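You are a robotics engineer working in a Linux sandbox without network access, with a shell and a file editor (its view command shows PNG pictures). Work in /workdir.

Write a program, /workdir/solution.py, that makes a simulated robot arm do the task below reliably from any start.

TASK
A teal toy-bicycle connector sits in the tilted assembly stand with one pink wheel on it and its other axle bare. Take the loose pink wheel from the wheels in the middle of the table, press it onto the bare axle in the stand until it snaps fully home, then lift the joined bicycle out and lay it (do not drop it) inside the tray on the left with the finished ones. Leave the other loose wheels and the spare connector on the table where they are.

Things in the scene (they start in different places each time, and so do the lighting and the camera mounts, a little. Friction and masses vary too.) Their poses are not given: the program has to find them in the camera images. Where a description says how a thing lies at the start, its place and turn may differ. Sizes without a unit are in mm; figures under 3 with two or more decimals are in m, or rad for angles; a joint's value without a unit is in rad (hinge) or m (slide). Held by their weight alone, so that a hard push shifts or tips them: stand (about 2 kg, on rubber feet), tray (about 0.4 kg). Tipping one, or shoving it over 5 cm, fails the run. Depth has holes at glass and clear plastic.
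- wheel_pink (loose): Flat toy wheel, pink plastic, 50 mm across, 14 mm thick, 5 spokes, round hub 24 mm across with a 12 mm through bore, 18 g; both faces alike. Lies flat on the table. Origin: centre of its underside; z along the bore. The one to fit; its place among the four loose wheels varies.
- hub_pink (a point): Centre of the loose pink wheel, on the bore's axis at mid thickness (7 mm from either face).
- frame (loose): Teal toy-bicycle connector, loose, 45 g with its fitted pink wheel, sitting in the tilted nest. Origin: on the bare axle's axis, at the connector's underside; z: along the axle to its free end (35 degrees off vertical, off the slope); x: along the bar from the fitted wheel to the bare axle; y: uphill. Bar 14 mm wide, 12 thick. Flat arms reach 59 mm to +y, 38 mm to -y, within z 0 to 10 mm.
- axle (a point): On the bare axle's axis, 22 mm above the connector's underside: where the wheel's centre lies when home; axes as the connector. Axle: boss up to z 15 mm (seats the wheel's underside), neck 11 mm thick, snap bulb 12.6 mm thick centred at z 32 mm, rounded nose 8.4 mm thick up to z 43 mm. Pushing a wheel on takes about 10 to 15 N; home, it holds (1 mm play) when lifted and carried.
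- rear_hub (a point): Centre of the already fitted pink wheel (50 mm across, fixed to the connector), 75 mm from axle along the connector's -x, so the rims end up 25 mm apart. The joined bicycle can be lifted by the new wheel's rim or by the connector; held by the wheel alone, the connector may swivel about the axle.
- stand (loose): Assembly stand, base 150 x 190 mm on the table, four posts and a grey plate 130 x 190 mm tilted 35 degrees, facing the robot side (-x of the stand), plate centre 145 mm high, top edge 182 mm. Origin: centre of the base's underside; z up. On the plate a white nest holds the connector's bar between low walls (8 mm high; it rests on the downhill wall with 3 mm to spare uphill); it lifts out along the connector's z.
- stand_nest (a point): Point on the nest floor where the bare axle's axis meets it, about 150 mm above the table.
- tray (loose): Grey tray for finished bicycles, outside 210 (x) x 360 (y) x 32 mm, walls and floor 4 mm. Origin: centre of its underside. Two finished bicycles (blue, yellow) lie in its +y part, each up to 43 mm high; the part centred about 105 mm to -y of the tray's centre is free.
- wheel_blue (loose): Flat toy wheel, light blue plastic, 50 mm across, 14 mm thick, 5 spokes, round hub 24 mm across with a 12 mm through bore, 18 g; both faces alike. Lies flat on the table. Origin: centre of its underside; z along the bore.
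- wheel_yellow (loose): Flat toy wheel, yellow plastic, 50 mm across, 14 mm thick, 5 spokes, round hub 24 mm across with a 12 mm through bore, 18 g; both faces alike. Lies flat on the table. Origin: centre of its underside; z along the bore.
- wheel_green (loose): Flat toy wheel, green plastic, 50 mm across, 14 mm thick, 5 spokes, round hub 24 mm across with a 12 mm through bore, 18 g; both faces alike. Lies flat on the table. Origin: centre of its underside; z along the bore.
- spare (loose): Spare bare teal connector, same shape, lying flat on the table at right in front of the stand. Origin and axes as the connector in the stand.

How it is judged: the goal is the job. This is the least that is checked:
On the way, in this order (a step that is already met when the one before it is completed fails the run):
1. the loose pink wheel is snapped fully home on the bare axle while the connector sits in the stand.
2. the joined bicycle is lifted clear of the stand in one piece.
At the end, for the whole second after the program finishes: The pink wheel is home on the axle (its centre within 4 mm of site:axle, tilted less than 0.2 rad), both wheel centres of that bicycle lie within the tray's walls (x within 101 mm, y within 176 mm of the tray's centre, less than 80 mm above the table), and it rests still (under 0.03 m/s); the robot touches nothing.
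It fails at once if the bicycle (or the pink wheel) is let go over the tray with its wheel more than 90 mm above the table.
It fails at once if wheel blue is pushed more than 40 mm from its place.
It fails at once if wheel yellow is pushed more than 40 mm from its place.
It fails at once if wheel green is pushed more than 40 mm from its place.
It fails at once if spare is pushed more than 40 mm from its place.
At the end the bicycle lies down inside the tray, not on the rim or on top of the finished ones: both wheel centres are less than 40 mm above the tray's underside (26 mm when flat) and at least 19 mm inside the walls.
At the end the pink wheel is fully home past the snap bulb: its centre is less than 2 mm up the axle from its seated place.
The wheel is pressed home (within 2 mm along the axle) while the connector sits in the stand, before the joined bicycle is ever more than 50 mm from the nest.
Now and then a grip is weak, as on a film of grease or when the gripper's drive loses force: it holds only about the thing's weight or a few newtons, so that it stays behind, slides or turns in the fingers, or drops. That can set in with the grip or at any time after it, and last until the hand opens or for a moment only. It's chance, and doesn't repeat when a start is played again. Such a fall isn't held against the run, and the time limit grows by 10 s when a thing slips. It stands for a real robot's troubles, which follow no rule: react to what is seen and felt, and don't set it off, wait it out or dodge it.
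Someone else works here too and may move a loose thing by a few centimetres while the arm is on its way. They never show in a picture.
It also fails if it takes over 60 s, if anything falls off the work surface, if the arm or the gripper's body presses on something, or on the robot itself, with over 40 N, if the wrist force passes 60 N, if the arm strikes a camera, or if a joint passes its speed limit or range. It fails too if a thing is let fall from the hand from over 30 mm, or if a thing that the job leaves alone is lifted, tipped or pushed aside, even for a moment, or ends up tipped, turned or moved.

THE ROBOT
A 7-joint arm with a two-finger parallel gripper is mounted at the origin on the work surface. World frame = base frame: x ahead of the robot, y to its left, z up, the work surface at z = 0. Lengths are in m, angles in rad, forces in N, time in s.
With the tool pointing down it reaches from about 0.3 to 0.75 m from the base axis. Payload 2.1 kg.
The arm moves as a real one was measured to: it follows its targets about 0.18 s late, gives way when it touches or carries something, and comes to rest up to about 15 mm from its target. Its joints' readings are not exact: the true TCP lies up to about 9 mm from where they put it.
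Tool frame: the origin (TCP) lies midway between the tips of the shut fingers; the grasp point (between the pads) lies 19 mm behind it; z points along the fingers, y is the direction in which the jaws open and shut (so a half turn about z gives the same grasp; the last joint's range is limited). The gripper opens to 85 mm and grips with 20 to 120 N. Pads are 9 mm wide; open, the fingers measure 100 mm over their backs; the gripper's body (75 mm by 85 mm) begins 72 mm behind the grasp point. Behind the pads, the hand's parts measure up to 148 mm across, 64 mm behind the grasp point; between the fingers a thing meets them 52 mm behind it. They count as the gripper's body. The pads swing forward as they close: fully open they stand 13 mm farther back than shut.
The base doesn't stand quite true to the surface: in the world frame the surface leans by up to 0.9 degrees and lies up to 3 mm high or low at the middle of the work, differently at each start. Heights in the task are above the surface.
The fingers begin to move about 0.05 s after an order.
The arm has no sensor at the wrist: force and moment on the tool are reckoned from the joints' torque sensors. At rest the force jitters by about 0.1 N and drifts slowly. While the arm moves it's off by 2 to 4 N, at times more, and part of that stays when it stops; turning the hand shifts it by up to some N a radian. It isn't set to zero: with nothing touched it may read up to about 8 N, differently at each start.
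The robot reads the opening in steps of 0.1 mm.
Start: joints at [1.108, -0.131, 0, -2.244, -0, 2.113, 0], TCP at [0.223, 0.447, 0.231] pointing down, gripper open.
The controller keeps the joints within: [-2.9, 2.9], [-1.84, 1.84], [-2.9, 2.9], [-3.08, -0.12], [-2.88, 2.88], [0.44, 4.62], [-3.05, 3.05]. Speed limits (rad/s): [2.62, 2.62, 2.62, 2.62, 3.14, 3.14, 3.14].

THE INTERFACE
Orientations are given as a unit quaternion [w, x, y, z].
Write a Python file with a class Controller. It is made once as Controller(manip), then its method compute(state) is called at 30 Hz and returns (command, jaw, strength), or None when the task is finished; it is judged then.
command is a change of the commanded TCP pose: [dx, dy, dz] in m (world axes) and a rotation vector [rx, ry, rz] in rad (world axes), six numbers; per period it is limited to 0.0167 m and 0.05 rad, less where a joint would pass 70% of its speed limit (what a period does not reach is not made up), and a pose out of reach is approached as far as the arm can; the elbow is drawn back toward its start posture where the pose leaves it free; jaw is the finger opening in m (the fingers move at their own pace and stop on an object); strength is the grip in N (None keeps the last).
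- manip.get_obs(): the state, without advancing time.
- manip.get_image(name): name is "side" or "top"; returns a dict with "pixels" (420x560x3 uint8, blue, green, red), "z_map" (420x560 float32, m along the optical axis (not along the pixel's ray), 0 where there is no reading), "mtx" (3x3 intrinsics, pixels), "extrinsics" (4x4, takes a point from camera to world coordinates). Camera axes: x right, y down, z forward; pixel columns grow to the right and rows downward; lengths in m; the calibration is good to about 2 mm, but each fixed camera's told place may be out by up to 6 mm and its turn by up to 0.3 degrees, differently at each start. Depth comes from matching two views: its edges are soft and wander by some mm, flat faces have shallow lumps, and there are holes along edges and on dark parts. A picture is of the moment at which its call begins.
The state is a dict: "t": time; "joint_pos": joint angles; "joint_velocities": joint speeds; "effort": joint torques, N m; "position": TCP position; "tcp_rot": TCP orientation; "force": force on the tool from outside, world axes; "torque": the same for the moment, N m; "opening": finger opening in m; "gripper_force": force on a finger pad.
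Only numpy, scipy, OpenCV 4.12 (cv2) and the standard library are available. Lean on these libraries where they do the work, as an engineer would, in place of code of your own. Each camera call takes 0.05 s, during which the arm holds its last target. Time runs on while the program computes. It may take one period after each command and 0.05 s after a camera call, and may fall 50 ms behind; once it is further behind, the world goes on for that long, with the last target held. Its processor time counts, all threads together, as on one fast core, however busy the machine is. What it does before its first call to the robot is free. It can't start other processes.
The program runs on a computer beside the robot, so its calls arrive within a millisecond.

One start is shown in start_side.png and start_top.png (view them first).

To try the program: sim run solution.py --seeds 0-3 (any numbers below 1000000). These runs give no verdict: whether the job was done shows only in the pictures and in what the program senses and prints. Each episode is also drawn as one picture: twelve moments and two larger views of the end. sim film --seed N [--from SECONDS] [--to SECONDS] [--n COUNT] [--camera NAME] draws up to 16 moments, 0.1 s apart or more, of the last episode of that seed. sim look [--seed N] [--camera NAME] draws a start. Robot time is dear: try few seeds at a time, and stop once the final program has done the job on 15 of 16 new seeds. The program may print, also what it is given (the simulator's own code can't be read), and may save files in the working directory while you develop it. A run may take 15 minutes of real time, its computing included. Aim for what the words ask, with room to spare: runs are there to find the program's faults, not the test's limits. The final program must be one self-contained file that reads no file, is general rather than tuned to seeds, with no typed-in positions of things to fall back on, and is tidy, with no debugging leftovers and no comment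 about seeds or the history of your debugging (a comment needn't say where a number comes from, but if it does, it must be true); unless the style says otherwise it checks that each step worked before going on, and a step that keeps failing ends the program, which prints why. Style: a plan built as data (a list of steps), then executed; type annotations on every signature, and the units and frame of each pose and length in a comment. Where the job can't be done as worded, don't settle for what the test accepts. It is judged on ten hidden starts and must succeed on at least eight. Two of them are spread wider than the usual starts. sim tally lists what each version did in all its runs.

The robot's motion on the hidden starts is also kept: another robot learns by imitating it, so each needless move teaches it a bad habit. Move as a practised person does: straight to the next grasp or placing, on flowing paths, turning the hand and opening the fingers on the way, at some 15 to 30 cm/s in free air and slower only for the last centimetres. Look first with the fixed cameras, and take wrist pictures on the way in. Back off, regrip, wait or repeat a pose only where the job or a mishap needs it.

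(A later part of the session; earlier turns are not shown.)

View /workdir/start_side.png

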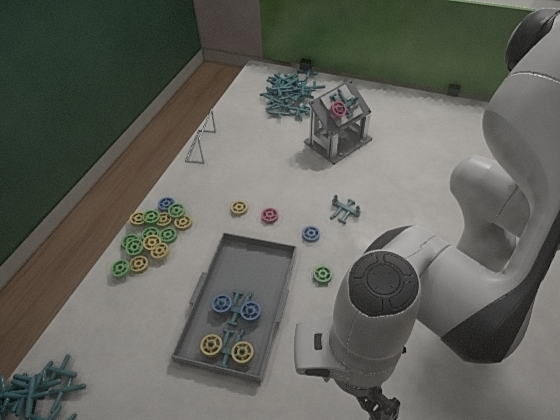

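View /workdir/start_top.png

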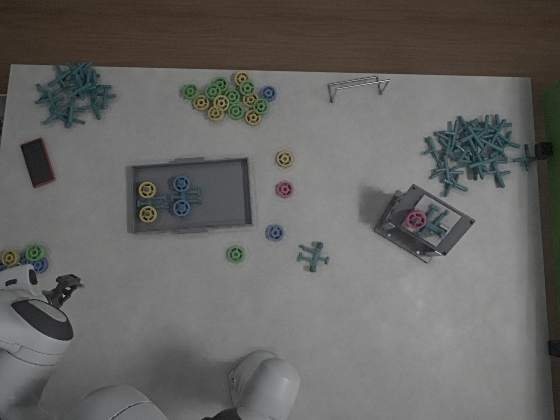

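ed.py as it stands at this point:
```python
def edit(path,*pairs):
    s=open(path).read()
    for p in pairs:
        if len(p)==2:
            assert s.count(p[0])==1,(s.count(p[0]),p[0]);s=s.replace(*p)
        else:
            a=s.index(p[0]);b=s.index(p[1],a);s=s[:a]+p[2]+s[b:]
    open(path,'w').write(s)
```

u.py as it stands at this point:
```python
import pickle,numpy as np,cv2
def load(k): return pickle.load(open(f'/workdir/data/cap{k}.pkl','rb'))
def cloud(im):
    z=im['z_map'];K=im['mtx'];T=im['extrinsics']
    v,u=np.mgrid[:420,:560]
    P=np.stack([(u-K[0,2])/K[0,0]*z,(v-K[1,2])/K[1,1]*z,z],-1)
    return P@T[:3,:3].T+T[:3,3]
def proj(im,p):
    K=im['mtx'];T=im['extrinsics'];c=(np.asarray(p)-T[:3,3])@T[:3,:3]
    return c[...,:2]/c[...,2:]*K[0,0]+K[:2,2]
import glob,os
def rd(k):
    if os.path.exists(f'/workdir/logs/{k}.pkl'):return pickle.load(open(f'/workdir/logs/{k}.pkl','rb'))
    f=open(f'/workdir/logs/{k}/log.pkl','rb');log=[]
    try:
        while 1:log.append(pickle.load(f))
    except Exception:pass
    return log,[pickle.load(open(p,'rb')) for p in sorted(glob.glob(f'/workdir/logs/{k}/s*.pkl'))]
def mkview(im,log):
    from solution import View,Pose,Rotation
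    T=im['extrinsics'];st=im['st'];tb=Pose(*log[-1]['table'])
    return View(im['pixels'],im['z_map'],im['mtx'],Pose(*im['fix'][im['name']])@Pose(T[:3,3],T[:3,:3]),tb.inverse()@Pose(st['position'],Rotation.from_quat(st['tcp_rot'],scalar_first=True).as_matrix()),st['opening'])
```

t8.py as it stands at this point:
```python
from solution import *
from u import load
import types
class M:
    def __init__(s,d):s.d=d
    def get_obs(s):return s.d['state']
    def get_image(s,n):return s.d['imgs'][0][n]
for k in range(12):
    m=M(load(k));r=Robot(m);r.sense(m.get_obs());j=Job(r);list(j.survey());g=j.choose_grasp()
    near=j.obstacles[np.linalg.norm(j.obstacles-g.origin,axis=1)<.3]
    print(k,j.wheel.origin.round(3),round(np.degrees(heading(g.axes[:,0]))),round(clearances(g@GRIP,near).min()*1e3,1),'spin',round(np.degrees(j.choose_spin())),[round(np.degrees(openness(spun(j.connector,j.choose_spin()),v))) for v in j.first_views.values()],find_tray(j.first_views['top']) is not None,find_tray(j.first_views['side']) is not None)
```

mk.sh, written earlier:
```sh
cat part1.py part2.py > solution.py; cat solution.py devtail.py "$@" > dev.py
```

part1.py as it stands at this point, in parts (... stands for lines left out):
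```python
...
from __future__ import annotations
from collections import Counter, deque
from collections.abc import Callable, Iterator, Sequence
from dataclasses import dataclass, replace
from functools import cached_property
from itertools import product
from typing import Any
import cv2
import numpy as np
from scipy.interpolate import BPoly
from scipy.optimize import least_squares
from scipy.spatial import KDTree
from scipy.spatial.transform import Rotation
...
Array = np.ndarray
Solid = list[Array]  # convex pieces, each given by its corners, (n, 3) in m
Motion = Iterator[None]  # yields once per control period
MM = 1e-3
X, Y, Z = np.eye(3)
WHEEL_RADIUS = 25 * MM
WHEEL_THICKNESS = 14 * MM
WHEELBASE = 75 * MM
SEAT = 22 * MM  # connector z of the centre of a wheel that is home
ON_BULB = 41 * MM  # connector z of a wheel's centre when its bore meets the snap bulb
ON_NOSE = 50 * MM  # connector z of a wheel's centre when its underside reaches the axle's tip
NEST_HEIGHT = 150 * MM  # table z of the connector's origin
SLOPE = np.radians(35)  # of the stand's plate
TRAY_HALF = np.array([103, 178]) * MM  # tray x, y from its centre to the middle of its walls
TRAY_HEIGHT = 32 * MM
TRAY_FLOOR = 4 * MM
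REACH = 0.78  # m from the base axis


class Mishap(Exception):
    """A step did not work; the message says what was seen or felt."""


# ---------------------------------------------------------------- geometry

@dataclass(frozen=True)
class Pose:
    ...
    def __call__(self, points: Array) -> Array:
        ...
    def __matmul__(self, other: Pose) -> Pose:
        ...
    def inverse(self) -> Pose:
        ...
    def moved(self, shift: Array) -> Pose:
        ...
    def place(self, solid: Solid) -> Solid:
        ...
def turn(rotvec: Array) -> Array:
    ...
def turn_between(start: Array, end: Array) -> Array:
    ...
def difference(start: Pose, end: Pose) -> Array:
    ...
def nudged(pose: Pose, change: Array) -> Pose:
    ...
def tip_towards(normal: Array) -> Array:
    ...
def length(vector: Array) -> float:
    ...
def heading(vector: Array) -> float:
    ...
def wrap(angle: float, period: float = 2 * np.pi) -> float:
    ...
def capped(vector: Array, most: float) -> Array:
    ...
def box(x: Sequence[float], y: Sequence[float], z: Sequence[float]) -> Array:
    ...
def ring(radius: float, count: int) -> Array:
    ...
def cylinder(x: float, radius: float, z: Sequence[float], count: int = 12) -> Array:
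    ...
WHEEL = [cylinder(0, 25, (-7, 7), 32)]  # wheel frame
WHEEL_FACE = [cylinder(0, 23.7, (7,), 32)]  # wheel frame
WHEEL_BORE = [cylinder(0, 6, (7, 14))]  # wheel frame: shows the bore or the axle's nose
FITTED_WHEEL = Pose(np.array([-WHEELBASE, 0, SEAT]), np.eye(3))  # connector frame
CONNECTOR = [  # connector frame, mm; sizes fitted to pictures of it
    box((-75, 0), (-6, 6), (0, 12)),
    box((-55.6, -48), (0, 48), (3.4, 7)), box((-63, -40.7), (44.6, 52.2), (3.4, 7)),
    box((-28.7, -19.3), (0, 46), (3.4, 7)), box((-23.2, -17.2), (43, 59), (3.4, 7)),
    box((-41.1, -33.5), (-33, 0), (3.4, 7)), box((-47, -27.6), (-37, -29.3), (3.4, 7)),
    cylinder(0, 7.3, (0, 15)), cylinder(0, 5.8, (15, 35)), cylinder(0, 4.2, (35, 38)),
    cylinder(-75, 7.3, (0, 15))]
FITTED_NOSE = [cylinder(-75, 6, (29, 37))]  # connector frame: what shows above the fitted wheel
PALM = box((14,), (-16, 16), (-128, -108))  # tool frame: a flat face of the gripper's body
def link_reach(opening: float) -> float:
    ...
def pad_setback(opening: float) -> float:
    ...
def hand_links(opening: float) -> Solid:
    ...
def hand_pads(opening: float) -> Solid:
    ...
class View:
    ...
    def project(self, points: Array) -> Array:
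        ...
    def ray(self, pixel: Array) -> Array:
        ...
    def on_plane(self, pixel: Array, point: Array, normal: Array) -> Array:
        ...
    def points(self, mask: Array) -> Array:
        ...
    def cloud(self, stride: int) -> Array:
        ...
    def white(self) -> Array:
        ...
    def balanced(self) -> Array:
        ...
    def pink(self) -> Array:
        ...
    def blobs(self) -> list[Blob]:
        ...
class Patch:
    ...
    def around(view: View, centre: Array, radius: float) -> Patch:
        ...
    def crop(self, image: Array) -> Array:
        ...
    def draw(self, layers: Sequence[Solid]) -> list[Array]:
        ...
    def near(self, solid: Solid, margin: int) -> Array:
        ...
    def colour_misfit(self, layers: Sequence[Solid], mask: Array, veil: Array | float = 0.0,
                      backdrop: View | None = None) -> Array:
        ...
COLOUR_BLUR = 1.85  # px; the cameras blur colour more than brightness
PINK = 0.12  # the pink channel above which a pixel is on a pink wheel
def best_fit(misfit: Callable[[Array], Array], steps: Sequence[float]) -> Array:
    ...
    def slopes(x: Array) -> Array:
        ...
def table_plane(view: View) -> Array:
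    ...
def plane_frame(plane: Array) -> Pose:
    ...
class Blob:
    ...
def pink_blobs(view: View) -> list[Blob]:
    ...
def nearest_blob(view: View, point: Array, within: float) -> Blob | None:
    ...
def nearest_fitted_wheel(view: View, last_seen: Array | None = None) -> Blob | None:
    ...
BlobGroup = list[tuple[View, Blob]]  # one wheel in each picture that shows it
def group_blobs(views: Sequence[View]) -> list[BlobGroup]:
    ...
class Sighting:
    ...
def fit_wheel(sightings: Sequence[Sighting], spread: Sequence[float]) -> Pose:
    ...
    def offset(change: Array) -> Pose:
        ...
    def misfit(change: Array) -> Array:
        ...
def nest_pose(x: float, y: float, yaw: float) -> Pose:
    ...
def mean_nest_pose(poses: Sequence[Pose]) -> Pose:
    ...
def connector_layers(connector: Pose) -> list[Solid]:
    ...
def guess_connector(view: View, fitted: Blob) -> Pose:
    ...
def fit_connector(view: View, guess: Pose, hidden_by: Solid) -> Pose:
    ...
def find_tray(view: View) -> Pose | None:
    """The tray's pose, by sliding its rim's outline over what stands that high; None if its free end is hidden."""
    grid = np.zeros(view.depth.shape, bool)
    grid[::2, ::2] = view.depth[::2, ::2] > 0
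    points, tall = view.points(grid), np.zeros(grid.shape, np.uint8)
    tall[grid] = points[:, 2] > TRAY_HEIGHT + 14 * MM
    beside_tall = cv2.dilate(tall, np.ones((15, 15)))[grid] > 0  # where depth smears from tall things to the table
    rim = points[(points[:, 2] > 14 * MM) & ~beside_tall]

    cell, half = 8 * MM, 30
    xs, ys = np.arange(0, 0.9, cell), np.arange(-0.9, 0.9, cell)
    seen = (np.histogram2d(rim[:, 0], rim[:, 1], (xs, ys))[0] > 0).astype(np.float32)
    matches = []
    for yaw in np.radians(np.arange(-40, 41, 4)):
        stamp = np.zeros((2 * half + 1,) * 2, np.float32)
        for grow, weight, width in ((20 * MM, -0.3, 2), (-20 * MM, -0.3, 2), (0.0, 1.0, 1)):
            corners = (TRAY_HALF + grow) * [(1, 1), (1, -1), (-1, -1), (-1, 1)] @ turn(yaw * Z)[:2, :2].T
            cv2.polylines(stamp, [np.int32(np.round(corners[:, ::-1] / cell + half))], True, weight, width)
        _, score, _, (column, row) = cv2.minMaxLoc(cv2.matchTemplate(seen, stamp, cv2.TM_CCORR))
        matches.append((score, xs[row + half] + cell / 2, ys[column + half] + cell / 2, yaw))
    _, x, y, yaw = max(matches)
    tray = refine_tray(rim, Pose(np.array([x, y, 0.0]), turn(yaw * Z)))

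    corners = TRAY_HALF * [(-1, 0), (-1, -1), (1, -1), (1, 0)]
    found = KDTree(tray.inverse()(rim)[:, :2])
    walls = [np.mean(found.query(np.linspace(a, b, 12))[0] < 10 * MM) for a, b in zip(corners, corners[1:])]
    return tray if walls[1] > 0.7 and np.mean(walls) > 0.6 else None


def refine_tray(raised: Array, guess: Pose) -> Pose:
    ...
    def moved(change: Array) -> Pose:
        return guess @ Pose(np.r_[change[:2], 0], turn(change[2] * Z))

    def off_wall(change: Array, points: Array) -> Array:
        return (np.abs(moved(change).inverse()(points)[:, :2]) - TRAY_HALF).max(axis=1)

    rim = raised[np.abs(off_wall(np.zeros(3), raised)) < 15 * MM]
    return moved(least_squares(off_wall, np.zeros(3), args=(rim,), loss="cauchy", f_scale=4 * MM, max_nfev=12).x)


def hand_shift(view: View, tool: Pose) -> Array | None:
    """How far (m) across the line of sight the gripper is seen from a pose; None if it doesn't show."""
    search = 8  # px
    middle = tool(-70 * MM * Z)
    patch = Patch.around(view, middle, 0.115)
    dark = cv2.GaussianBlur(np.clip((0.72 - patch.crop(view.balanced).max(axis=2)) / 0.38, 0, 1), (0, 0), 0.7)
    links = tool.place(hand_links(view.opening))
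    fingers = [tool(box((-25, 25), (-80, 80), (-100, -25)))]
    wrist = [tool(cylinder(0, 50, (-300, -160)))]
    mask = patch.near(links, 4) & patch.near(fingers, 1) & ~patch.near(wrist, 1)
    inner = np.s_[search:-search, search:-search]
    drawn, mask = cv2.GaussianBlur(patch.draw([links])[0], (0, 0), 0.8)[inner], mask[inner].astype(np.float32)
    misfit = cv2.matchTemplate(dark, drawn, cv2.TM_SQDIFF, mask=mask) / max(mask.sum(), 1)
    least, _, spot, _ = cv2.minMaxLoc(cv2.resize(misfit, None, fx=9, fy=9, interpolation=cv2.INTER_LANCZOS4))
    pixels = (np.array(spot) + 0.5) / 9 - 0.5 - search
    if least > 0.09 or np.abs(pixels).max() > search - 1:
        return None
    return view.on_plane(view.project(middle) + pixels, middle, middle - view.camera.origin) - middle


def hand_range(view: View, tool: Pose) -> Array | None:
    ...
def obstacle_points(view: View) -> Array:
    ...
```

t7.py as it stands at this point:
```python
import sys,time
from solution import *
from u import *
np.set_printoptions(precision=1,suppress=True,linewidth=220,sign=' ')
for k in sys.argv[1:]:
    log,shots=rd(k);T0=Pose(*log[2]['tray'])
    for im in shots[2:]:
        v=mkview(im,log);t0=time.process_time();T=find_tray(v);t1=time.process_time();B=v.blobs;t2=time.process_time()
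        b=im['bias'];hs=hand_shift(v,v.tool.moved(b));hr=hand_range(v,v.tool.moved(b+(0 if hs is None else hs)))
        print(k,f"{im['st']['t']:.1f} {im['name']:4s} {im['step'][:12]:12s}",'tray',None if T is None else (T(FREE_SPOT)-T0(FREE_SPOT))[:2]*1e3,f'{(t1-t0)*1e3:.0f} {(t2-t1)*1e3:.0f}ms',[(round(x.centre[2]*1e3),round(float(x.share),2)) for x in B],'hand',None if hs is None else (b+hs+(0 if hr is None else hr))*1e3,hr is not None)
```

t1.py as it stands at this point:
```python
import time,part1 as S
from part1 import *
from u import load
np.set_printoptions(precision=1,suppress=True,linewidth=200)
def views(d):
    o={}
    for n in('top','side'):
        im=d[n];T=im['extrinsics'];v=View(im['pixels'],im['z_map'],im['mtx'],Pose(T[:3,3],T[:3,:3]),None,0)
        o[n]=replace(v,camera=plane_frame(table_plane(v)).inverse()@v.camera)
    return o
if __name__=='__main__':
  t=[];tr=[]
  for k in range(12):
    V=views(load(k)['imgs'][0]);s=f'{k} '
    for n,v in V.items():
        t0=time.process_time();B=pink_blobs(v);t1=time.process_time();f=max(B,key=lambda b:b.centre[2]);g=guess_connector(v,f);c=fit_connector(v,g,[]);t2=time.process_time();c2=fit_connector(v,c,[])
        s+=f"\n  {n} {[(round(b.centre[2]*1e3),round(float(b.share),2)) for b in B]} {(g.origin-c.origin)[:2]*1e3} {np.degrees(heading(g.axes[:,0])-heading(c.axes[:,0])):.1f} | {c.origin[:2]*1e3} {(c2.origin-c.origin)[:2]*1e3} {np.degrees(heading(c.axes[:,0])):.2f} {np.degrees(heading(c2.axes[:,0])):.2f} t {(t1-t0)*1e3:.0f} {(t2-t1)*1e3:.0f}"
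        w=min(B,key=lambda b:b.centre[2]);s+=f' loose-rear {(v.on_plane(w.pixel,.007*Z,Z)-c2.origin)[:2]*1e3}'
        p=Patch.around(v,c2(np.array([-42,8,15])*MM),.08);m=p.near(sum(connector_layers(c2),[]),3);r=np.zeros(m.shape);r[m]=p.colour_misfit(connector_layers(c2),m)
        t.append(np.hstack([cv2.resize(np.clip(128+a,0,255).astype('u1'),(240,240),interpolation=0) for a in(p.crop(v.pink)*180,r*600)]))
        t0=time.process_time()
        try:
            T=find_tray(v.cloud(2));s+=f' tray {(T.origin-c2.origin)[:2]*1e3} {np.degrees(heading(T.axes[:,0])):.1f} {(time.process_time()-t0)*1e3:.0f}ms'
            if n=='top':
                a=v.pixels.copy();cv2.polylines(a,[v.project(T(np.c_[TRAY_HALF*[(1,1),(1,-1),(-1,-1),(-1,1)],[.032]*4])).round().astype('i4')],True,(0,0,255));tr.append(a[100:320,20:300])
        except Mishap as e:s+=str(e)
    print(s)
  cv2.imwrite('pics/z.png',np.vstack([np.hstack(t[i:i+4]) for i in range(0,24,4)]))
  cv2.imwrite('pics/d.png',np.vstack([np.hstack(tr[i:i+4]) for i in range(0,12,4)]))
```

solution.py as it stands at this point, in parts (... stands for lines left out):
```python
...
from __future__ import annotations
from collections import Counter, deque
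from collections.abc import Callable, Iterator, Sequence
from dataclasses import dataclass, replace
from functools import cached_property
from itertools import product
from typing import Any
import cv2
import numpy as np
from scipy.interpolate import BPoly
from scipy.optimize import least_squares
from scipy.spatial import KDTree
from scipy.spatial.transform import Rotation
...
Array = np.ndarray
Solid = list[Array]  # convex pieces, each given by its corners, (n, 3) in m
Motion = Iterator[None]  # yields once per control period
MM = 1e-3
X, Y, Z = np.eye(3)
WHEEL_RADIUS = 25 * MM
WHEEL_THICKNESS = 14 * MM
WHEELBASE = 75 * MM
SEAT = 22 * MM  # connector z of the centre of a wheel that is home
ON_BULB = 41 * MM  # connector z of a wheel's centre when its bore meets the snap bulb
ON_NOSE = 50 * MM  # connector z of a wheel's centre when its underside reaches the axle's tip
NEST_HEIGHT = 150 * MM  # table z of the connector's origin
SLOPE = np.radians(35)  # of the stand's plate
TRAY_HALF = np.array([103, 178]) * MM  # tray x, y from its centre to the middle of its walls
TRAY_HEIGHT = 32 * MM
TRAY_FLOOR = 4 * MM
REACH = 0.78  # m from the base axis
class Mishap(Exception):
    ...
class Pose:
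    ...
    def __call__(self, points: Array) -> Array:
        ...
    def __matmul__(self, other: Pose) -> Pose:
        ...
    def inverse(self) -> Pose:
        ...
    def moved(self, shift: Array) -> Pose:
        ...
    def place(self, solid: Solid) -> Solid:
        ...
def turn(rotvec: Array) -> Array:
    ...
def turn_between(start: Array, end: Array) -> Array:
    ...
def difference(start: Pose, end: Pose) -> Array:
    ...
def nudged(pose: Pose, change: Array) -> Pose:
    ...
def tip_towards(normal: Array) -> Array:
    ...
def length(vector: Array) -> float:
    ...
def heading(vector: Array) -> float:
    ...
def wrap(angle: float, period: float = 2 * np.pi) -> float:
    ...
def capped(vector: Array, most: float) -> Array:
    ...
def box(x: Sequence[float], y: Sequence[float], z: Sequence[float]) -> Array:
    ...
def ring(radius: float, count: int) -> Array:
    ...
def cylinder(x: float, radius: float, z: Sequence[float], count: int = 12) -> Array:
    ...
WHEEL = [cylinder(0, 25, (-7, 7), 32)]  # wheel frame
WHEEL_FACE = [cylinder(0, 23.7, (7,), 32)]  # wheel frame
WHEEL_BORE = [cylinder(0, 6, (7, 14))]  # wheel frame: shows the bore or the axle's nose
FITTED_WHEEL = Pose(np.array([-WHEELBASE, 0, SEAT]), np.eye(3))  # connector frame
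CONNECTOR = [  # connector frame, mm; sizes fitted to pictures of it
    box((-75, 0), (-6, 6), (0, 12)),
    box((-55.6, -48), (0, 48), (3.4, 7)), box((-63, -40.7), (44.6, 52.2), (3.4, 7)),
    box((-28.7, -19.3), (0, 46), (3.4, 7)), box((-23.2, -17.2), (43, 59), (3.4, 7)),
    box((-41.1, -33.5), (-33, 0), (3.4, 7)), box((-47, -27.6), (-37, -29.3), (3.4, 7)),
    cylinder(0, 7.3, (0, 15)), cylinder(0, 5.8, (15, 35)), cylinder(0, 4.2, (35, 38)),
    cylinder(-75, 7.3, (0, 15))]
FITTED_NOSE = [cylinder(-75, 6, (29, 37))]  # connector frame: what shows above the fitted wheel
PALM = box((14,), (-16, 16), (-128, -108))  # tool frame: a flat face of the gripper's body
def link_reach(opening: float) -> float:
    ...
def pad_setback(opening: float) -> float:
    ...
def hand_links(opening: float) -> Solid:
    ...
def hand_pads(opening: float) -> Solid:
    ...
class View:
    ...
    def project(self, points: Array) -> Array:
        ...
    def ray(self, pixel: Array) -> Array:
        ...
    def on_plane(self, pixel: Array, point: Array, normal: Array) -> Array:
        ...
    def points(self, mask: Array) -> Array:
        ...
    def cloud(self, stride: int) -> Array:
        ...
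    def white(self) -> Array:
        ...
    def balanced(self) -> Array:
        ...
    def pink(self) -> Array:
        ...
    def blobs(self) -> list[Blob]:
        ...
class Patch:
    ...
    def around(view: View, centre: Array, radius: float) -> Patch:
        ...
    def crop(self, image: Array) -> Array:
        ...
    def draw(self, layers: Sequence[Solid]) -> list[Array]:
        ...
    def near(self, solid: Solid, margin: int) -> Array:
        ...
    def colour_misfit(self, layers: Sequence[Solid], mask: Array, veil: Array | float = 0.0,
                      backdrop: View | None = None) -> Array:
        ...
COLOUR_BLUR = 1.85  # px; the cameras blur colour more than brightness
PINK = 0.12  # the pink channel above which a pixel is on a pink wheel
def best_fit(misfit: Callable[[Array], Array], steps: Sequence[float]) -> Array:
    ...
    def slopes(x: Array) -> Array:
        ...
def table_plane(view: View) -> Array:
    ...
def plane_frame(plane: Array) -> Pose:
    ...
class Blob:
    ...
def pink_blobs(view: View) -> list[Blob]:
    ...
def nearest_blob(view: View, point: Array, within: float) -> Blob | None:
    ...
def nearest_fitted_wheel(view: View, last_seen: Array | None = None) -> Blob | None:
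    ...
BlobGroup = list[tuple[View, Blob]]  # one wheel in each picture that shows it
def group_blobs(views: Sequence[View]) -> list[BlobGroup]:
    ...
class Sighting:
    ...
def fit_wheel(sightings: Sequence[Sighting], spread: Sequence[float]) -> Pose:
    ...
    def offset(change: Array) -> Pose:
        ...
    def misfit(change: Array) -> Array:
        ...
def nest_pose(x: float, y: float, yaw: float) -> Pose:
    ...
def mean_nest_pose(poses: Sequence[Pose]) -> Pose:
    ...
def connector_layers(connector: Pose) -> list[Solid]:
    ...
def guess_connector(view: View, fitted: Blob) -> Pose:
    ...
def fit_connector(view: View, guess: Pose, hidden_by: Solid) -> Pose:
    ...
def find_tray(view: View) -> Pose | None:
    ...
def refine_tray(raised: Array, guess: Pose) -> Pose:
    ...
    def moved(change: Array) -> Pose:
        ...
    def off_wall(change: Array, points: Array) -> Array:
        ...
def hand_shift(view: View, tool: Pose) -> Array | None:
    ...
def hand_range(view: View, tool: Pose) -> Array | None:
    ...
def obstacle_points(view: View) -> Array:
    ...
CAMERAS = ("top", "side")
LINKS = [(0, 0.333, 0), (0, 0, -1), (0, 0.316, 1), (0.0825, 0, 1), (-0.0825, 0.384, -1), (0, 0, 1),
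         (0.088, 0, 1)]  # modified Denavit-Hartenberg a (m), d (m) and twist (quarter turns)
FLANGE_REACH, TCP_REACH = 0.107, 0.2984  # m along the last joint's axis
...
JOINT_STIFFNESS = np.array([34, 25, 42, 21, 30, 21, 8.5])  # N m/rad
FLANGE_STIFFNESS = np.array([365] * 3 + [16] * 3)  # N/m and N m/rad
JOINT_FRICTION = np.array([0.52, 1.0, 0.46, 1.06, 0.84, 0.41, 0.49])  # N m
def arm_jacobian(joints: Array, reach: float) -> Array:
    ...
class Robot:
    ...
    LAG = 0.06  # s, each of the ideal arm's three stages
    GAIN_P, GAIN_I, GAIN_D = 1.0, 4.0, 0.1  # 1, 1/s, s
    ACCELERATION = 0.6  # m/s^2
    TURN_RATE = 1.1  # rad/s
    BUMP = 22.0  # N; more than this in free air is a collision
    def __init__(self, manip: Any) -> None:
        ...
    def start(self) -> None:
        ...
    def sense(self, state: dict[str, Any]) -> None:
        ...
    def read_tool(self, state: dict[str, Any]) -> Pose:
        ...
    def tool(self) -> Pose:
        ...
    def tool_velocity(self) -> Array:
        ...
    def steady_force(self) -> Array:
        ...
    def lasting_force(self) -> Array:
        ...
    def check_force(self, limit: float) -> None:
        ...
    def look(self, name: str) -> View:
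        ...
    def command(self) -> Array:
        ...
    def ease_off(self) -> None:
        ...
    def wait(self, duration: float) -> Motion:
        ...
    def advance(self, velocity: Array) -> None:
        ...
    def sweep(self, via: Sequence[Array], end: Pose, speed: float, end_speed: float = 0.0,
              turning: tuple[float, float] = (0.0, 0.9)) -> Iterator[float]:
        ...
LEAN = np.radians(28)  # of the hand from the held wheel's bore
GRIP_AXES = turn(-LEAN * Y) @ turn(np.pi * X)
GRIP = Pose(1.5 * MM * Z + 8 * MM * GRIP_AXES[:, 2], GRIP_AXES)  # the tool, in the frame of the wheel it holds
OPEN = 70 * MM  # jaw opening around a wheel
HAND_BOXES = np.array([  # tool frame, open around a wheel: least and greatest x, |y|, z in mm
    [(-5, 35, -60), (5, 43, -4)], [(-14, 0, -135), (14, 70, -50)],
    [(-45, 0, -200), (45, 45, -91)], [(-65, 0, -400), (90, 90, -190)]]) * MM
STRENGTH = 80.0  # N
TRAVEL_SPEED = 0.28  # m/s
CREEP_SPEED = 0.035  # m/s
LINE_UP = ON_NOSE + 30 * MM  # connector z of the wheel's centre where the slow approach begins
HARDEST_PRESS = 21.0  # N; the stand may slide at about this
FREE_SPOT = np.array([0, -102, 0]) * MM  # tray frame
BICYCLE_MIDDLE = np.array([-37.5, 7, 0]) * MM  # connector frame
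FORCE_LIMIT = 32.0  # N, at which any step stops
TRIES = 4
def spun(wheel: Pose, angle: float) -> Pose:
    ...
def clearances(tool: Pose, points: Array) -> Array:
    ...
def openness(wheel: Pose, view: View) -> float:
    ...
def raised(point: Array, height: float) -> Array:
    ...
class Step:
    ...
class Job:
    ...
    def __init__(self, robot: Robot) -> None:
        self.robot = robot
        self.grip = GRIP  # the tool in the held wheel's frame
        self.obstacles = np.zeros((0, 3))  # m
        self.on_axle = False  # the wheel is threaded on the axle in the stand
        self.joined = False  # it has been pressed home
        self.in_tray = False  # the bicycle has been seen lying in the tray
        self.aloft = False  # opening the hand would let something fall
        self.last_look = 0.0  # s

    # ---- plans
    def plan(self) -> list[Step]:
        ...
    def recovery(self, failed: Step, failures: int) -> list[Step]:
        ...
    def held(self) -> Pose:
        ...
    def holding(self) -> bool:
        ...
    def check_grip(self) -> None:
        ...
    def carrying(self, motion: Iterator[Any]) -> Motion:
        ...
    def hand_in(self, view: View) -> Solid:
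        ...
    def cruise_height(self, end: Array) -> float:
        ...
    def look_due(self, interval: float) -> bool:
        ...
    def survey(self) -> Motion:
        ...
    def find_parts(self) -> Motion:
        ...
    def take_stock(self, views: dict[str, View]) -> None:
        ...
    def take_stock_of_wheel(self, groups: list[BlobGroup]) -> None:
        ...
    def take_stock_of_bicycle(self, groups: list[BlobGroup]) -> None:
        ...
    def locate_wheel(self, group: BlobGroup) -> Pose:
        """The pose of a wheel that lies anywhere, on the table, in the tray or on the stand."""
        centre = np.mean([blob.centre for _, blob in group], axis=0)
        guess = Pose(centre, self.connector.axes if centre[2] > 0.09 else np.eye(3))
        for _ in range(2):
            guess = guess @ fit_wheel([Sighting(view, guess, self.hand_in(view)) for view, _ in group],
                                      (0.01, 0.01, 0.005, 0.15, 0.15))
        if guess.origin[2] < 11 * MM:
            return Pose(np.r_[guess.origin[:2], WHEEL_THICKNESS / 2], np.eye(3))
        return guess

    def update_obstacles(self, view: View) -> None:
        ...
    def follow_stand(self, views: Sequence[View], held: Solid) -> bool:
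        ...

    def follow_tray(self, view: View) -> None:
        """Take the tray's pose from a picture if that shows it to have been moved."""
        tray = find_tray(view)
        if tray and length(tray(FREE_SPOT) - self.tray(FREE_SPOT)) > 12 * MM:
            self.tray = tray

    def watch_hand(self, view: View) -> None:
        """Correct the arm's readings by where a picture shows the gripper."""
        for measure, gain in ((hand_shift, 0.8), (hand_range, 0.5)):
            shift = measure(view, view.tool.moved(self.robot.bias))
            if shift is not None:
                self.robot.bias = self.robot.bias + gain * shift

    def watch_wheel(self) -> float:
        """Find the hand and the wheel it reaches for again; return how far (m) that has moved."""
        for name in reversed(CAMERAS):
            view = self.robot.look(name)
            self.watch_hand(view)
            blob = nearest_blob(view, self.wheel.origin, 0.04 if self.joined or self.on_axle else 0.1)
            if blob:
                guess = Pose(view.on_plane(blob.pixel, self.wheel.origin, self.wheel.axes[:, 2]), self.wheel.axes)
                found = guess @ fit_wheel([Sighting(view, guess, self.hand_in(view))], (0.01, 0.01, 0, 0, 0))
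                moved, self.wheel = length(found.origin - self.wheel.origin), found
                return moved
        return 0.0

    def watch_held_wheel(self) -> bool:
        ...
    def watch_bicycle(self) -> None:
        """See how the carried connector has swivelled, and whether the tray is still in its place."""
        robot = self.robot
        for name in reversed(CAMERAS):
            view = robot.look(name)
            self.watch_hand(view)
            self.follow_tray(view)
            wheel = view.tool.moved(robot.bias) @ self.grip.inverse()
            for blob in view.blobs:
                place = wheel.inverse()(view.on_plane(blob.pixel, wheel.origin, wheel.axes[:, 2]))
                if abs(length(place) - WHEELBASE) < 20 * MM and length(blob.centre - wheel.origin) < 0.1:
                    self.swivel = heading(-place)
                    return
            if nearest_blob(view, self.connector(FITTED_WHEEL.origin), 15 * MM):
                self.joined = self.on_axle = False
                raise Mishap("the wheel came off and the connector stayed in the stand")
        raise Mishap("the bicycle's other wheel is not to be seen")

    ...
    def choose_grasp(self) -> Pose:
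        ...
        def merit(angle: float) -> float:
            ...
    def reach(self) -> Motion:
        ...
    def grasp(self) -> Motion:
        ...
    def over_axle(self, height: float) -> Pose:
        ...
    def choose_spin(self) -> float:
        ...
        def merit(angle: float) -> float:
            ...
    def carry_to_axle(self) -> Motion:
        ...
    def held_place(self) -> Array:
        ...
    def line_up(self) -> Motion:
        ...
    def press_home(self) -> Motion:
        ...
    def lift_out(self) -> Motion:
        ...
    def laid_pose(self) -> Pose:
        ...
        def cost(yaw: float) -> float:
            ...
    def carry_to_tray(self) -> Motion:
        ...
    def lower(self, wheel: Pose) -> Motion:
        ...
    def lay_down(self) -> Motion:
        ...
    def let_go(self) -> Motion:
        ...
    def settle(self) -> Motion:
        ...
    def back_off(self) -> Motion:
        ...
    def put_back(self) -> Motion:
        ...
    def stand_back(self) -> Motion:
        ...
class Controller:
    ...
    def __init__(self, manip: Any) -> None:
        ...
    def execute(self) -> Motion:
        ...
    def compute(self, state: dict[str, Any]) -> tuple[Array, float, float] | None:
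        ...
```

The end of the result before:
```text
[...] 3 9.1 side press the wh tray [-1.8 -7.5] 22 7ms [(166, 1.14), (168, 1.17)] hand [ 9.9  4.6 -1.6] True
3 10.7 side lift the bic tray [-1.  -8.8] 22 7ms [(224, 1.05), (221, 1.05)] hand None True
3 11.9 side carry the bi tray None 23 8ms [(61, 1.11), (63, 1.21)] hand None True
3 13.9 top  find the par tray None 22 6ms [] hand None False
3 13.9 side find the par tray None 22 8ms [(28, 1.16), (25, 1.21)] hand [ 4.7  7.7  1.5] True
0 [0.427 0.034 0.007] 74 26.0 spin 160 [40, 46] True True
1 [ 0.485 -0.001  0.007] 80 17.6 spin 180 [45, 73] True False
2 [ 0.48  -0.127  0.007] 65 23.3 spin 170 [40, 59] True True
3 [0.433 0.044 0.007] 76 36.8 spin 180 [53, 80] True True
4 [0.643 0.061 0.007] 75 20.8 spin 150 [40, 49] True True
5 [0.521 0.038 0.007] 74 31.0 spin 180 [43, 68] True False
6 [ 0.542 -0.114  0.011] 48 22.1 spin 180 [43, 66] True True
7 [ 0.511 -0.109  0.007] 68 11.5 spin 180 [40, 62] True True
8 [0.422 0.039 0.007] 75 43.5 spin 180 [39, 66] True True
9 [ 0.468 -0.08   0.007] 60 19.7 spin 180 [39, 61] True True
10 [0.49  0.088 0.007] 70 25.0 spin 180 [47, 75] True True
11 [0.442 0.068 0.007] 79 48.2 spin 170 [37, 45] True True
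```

```bash
cd /workdir; python3 - <<'E'
from ed import edit
edit('part1.py',
("    grid = np.zeros(view.depth.shape, bool)","    cell, half",'''    grid = np.zeros(view.depth.shape, bool)
    grid[::2, ::2] = view.depth[::2, ::2] > 0
    points, tall = view.points(grid), np.zeros(grid.shape, np.float32)
    tall[grid] = points[:, 2] > TRAY_HEIGHT + 14 * MM
    beside_tall = cv2.boxFilter(tall, -1, (17, 17), normalize=False)[grid] > 3.5  # depth smears around tall things
    rim = points[(points[:, 2] > 12 * MM) & (points[:, 2] < TRAY_HEIGHT + 8 * MM) & ~beside_tall]

'''),
("def hand_shift(view: View, tool: Pose)","def hand_shift(view: View, tool: Pose, backdrop: View)"),
("    dark = cv2.GaussianBlur(","    links =",'''    behind = np.minimum(cv2.blur(patch.crop(backdrop.balanced).max(axis=2), (3, 3)), 0.9)
    dark = cv2.GaussianBlur(np.clip((0.8 - patch.crop(view.balanced).max(axis=2) / behind) / 0.42, 0, 1), (0, 0), 0.7)
'''),
("    mask = patch.near(links, 4) & patch.near(fingers, 1) & ~patch.near(wrist, 1)\n","    mask = patch.near(links, 4) & patch.near(fingers, 1) & ~patch.near(wrist, 1) & (behind > 0.5)\n"),
("    if least > 0.09 or","    if DBG: DBG.append((least,mask.sum(),patch.crop(view.pixels),dark,np.pad(drawn,search),np.pad(mask,search)))\n    if least > 0.09 or"),
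("class Mishap","DBG=[]\nclass Mishap"),
)
edit('part2.py',
("    def watch_hand(","    def watch_wheel",'''    def look_at_hand(self, name: str) -> View:
        """Take a picture, and correct the arm's readings by where it shows the gripper."""
        robot = self.robot
        view = robot.look(name)
        across = hand_shift(view, view.tool.moved(robot.bias), self.first_views[name])
        if across is not None:
            along = hand_range(view, view.tool.moved(robot.bias + across))
            robot.bias = robot.bias + 0.8 * across + (0 if along is None else 0.5 * along)
            self.range_fixes += along is not None
        return view

'''),
("            view = self.robot.look(name)\n            self.watch_hand(view)\n","            view = self.look_at_hand(name)\n"),
("            view = robot.look(name)\n            self.watch_hand(view)\n","            view = self.look_at_hand(name)\n"),
("        self.last_look = 0.0  # s\n","        self.last_look = 0.0  # s\n        self.range_fixes = 0  # pictures on this reach that gave the hand's distance from the camera\n"),
("        if guess.origin[2] < 11 * MM:","        return guess",'''        floor = TRAY_FLOOR * np.all(np.abs(self.tray.inverse()(guess.origin)[:2]) < TRAY_HALF)
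        if not self.joined and guess.origin[2] < floor + WHEEL_THICKNESS:  # it lies flat
            view, blob = group[0]
            return Pose(view.on_plane(blob.pixel, (floor + WHEEL_THICKNESS / 2) * Z, Z), np.eye(3))
'''),
)
E
sh mk.sh touchtail.py; cat > t7.py <<'E'
import sys,time
from solution import *
from u import *
np.set_printoptions(precision=1,suppress=True,linewidth=220,sign=' ')
DBG.append(0);t=[]
for k in sys.argv[1:]:
    log,shots=rd(k);T0=Pose(*log[2]['tray']);first={s['name']:mkview(s,log) for s in shots[2:4]}
    for im in shots[2:]:
        v=mkview(im,log);T=find_tray(v)
        b=im['bias'];hs=hand_shift(v,v.tool.moved(b),first[im['name']]);hr=hand_range(v,v.tool.moved(b+(0 if hs is None else hs)));d=DBG[-1]
        print(k,f"{im['st']['t']:.1f} {im['name']:4s} {im['step'][:12]:12s}",'tray',None if T is None else (T(FREE_SPOT)-T0(FREE_SPOT))[:2]*1e3,f'{d[0]:.3f} {d[1]:.0f}','hand',None if hs is None else ((b+hs)*1e3,None if hr is None else (b+hs+hr)*1e3))
        if im['name']=='side' and k==sys.argv[-1] and im['st']['t']>1:t+=[cv2.resize(x,(240,240),interpolation=0) for x in(d[2],(np.dstack([d[5]*.4,d[3],d[4]])*255).astype('u1'))]
while len(t)%8:t.append(t[0]*0)
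cv2.imwrite('pics/z.png',np.vstack([np.hstack(t[i:i+8]) for i in range(0,len(t),8)]))
E
OPENBLAS_NUM_THREADS=1 python3 t7.py 1 2 3;python3 t8.py
```

View /workdir/pics/z.png

```text
1 0.1 top  survey the s tray [ 1.3 -3.5] 0.229 407 hand None
1 0.2 side survey the s tray None 0.239 347 hand None
1 2.2 side reach for th tray [ 0.6 -3.5] 0.044 1570 hand (array([ 2.6, -0.2,  0.8]), array([ 2.1,  1.4,  2.5]))
1 2.5 side reach for th tray [ 0.6 -3.7] 0.031 1440 hand (array([ 2.7,  1.3,  1.3]), array([ 2.1,  2.9,  3. ]))
1 2.8 side reach for th tray [ 1.  -2.9] 0.023 1379 hand (array([ 2.9,  2.6,  1.9]), array([ 2.3,  4.2,  3.7]))
1 3.0 side reach for th tray [ 0.4 -3.6] 0.018 1363 hand (array([ 2.6,  3.6,  2.4]), array([ 3.3,  1.9,  0.4]))
1 3.3 side reach for th tray [ 0.  -3.6] 0.024 1334 hand (array([ 2.7,  2.6,  1.4]), array([ 3.7,  0. , -1.7]))
1 3.6 side grasp the wh tray [ 0.8 -4.1] 0.030 1306 hand (array([ 2.9,  1.5, -0.3]), array([ 2.7,  1.9,  0.3]))
1 7.8 top  line the whe tray [ 0.2  2.4] 0.038 1315 hand (array([ 2.3, -0.6,  3.3]), array([ 1.5,  0.9,  8.1]))
1 7.9 side line the whe tray [ 0.4 -4. ] 0.022 974 hand (array([ 3.2,  0.9,  4. ]), array([ 3.3,  0.5,  3.8]))
1 8.3 top  line the whe tray [-1.3  1.6] 0.041 1267 hand (array([ 2.4, -0.4,  4.5]), array([  1.2,   2. ,  11.9]))
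1 8.3 side line the whe tray [-0.1 -4.5] 0.024 922 hand (array([ 3.4,  0.6,  4. ]), array([ 3.5,  0.5,  3.9]))
1 10.0 top  press the wh tray [-1.  2.] 0.052 1083 hand (array([ 2. , -1.9,  3.1]), array([-0.6,  2.4, 16.9]))
1 10.1 side press the wh tray [ 0.5 -3.3] 0.034 790 hand (array([ 3.2, -0.6,  2.8]), array([ 3.3, -0.7,  2.7]))
1 11.9 side lift the bic tray [ 0.7 -4.2] 0.072 1370 hand (array([ 1.5,  2.2,  3.6]), array([ 1.4,  2.6,  4.1]))
1 13.1 side carry the bi tray None 0.043 1727 hand (array([-1.1,  1.6,  3.4]), array([-0.7,  0.6,  1.5]))
1 14.9 top  find the par tray None 0.260 416 hand None
1 14.9 side find the par tray None 0.028 1873 hand (array([-0.4,  0.9,  2.4]), array([-0.2,  0.3,  1.3]))
2 0.1 top  survey the s tray [-2.3  5.4] 0.224 540 hand None
2 0.2 side survey the s tray [ 1.3 -6.5] 0.242 489 hand None
2 2.0 side reach for th tray [-0.5 -0.4] 0.025 1707 hand (array([-1.4,  2.9, -2.5]), array([-1.6,  3.9, -1.4]))
2 2.2 side reach for th tray [ 0.3 -0.6] 0.022 1533 hand (array([-0.9,  3.7, -1.9]), array([-1.2,  4.7, -0.7]))
2 2.5 side reach for th tray [-0.1 -0.1] 0.022 1429 hand (array([-1.1,  5. , -1.8]), array([-1.6,  6.9,  0.5]))
2 2.8 side grasp the wh tray [-0.6  0. ] 0.018 1388 hand (array([-1.2,  6.3, -0.9]), array([-1.6,  7.6,  0.7]))
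2 3.1 side grasp the wh tray [-0.4  0.4] 0.025 1355 hand (array([-1.2,  7.2, -0.1]), array([-0.8,  5.6, -2.2]))
2 7.2 top  line the whe tray [-0.8  1.8] 0.028 1674 hand (array([ 3. ,  4.9, -0.6]), array([ 2.7,  6.5,  2.9]))
2 7.3 side line the whe tray [-0.2  0.4] 0.043 906 hand (array([ 1. ,  6.4, -1.5]), array([ 0.9,  7.4, -0.9]))
2 7.6 top  line the whe tray [-2.1  1.8] 0.035 1634 hand (array([  5.1,  -1.9, -17.4]), array([ 3.5,  6.1,  0.7]))
2 7.7 side line the whe tray [-0.4  0.4] 0.057 897 hand (array([ 3.4, -6.7, -9.1]), array([  1.3,  10.2,   1. ]))
2 9.5 top  press the wh tray [-2.3  1.9] 0.032 1476 hand (array([ 2.3,  5.5,  1.2]), array([ 2.1,  6.3,  2.8]))
2 9.6 side press the wh tray [-0.5 -0.4] 0.025 928 hand (array([-0.2,  6.2,  0.2]), array([ 0.1,  4. , -1.2]))
2 11.8 side lift the bic tray [-0.3  0.4] 0.036 1637 hand (array([ 0.4,  1.1, -6.6]), array([-1.4,  6.3, -1.4]))
2 13.2 side carry the bi tray None 0.016 1487 hand (array([-1.9,  6.4, -6.2]), array([-4.2,  9. , -0.6]))
2 13.7 side carry the bi tray None 0.029 1771 hand (array([-2.7,  8.2, -2.4]), array([-1.8,  7.2, -4.4]))
2 15.2 side lift the bic tray None 0.038 1947 hand (array([-2.8,  7. , -2.6]), array([-4.8,  9.6,  1.7]))
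2 15.9 side carry the bi tray None 0.028 1761 hand (array([-3.2,  8.5, -0.4]), array([-3.2,  8.5, -0.5]))
2 17.4 side lift the bic tray None 0.037 1954 hand (array([-3.6,  8.1, -0.4]), array([-4.8,  9.5,  2.1]))
2 18.1 side carry the bi tray None 0.025 1759 hand (array([-3.4,  9.2,  0.9]), array([-2.6,  8.1, -1. ]))
2 19.6 side lift the bic tray None 0.035 1964 hand (array([-4.1,  7.8,  0.1]), array([-5.5,  9.6,  3.2]))
2 20.4 side carry the bi tray None 0.027 1733 hand (array([-3.6,  9.7,  1.5]), array([-3.2,  9.3,  0.6]))
2 20.7 side carry the bi tray None 0.027 1730 hand (array([-3.5,  9.7,  1. ]), array([-2.4,  8.3, -1.5]))
2 21.0 side carry the bi tray None 0.031 1767 hand (array([-3.1,  9.2, -0.3]), array([-1.9,  7.7, -3.1]))
3 0.1 top  survey the s tray [-0.9 -4.8] 0.176 489 hand None
3 0.2 side survey the s tray [ 0.1 -3.9] 0.328 399 hand None
3 2.5 side reach for th tray [-1.4 -8.1] 0.055 1161 hand (array([ 9.2,  3.7, -1.4]), array([ 9.5,  2.8, -2.3]))
3 2.8 side reach for th tray [-1.1 -7.9] 0.039 982 hand (array([10.2,  3.8, -1.3]), array([10.4,  3. , -2. ]))
3 3.1 side reach for th tray [-1.5 -7.5] 0.026 825 hand (array([10.5,  3.6, -1.7]), array([10.3,  4.3, -1. ]))
3 3.4 side grasp the wh tray [-1.5 -7. ] 0.044 877 hand (array([10.9,  4.4, -1.9]), array([ 10.4,   6.4,   0.1]))
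3 3.7 side grasp the wh tray [-1.9 -8.3] 0.042 913 hand (array([11.3,  5.8, -0.7]), array([ 10.9,   7.2,   0.7]))
3 7.0 top  line the whe tray [ 0.1 -0.2] 0.027 1239 hand (array([ 8.4,  3.6, -0.3]), array([ 7.4,  6. ,  8.6]))
3 7.1 side line the whe tray [-0.8 -7.9] 0.015 1261 hand (array([ 9.2,  5.1,  0.8]), array([ 9.5,  4. , -0.1]))
3 7.5 top  line the whe tray [ 0.5  0.9] 0.031 1153 hand (array([ 8.1,  4.5,  2.3]), array([  6.3,   8.1,  15.4]))
3 7.5 side line the whe tray [-1.1 -7.8] 0.017 1220 hand (array([ 9.3,  5.9,  0.9]), array([10.2,  1.4, -2.5]))
3 9.1 top  press the wh tray [-0.3 -1.9] 0.044 1058 hand (array([ 9.3,  4.1,  1.5]), array([ 8.5,  5.5,  6.6]))
3 9.1 side press the wh tray [-1.9 -7.5] 0.027 1142 hand (array([ 9.3,  5.7,  0.2]), array([ 9.8,  3.7, -1.4]))
3 10.7 side lift the bic tray [-0.9 -8.6] 0.064 1326 hand (array([ 7.5,  5.7,  1.6]), array([ 8.1,  3.8, -0.3]))
3 11.9 side carry the bi tray None 0.038 1383 hand (array([ 4.7,  6.9, -1.6]), array([ 4.3,  7.7, -0.4]))
3 13.9 top  find the par tray None 0.236 422 hand None
3 13.9 side find the par tray None 0.035 1586 hand (array([ 4.9,  6.9,  0.2]), array([ 4.4,  7.7,  1.7]))
0 [0.43  0.034 0.007] 74 26.2 spin 160 [40, 46] True True
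1 [ 0.484 -0.002  0.007] 80 17.9 spin 180 [45, 73] True False
2 [ 0.48  -0.127  0.007] 65 22.7 spin 170 [40, 59] True True
3 [0.435 0.044 0.007] 76 35.3 spin 180 [53, 80] True True
4 [0.645 0.061 0.007] 75 22.5 spin 150 [40, 49] True True
5 [0.524 0.039 0.007] 74 31.7 spin 180 [43, 68] True False
6 [ 0.543 -0.114  0.007] 48 25.3 spin 180 [43, 66] True True
7 [ 0.512 -0.109  0.007] 68 11.5 spin 180 [40, 62] True True
8 [0.422 0.039 0.007] 75 43.1 spin 180 [39, 66] True True
9 [ 0.469 -0.08   0.007] 60 18.5 spin 180 [39, 61] True True
10 [0.492 0.089 0.007] 70 25.1 spin 180 [47, 75] True True
11 [0.443 0.068 0.007] 79 48.9 spin 170 [37, 45] True True
```

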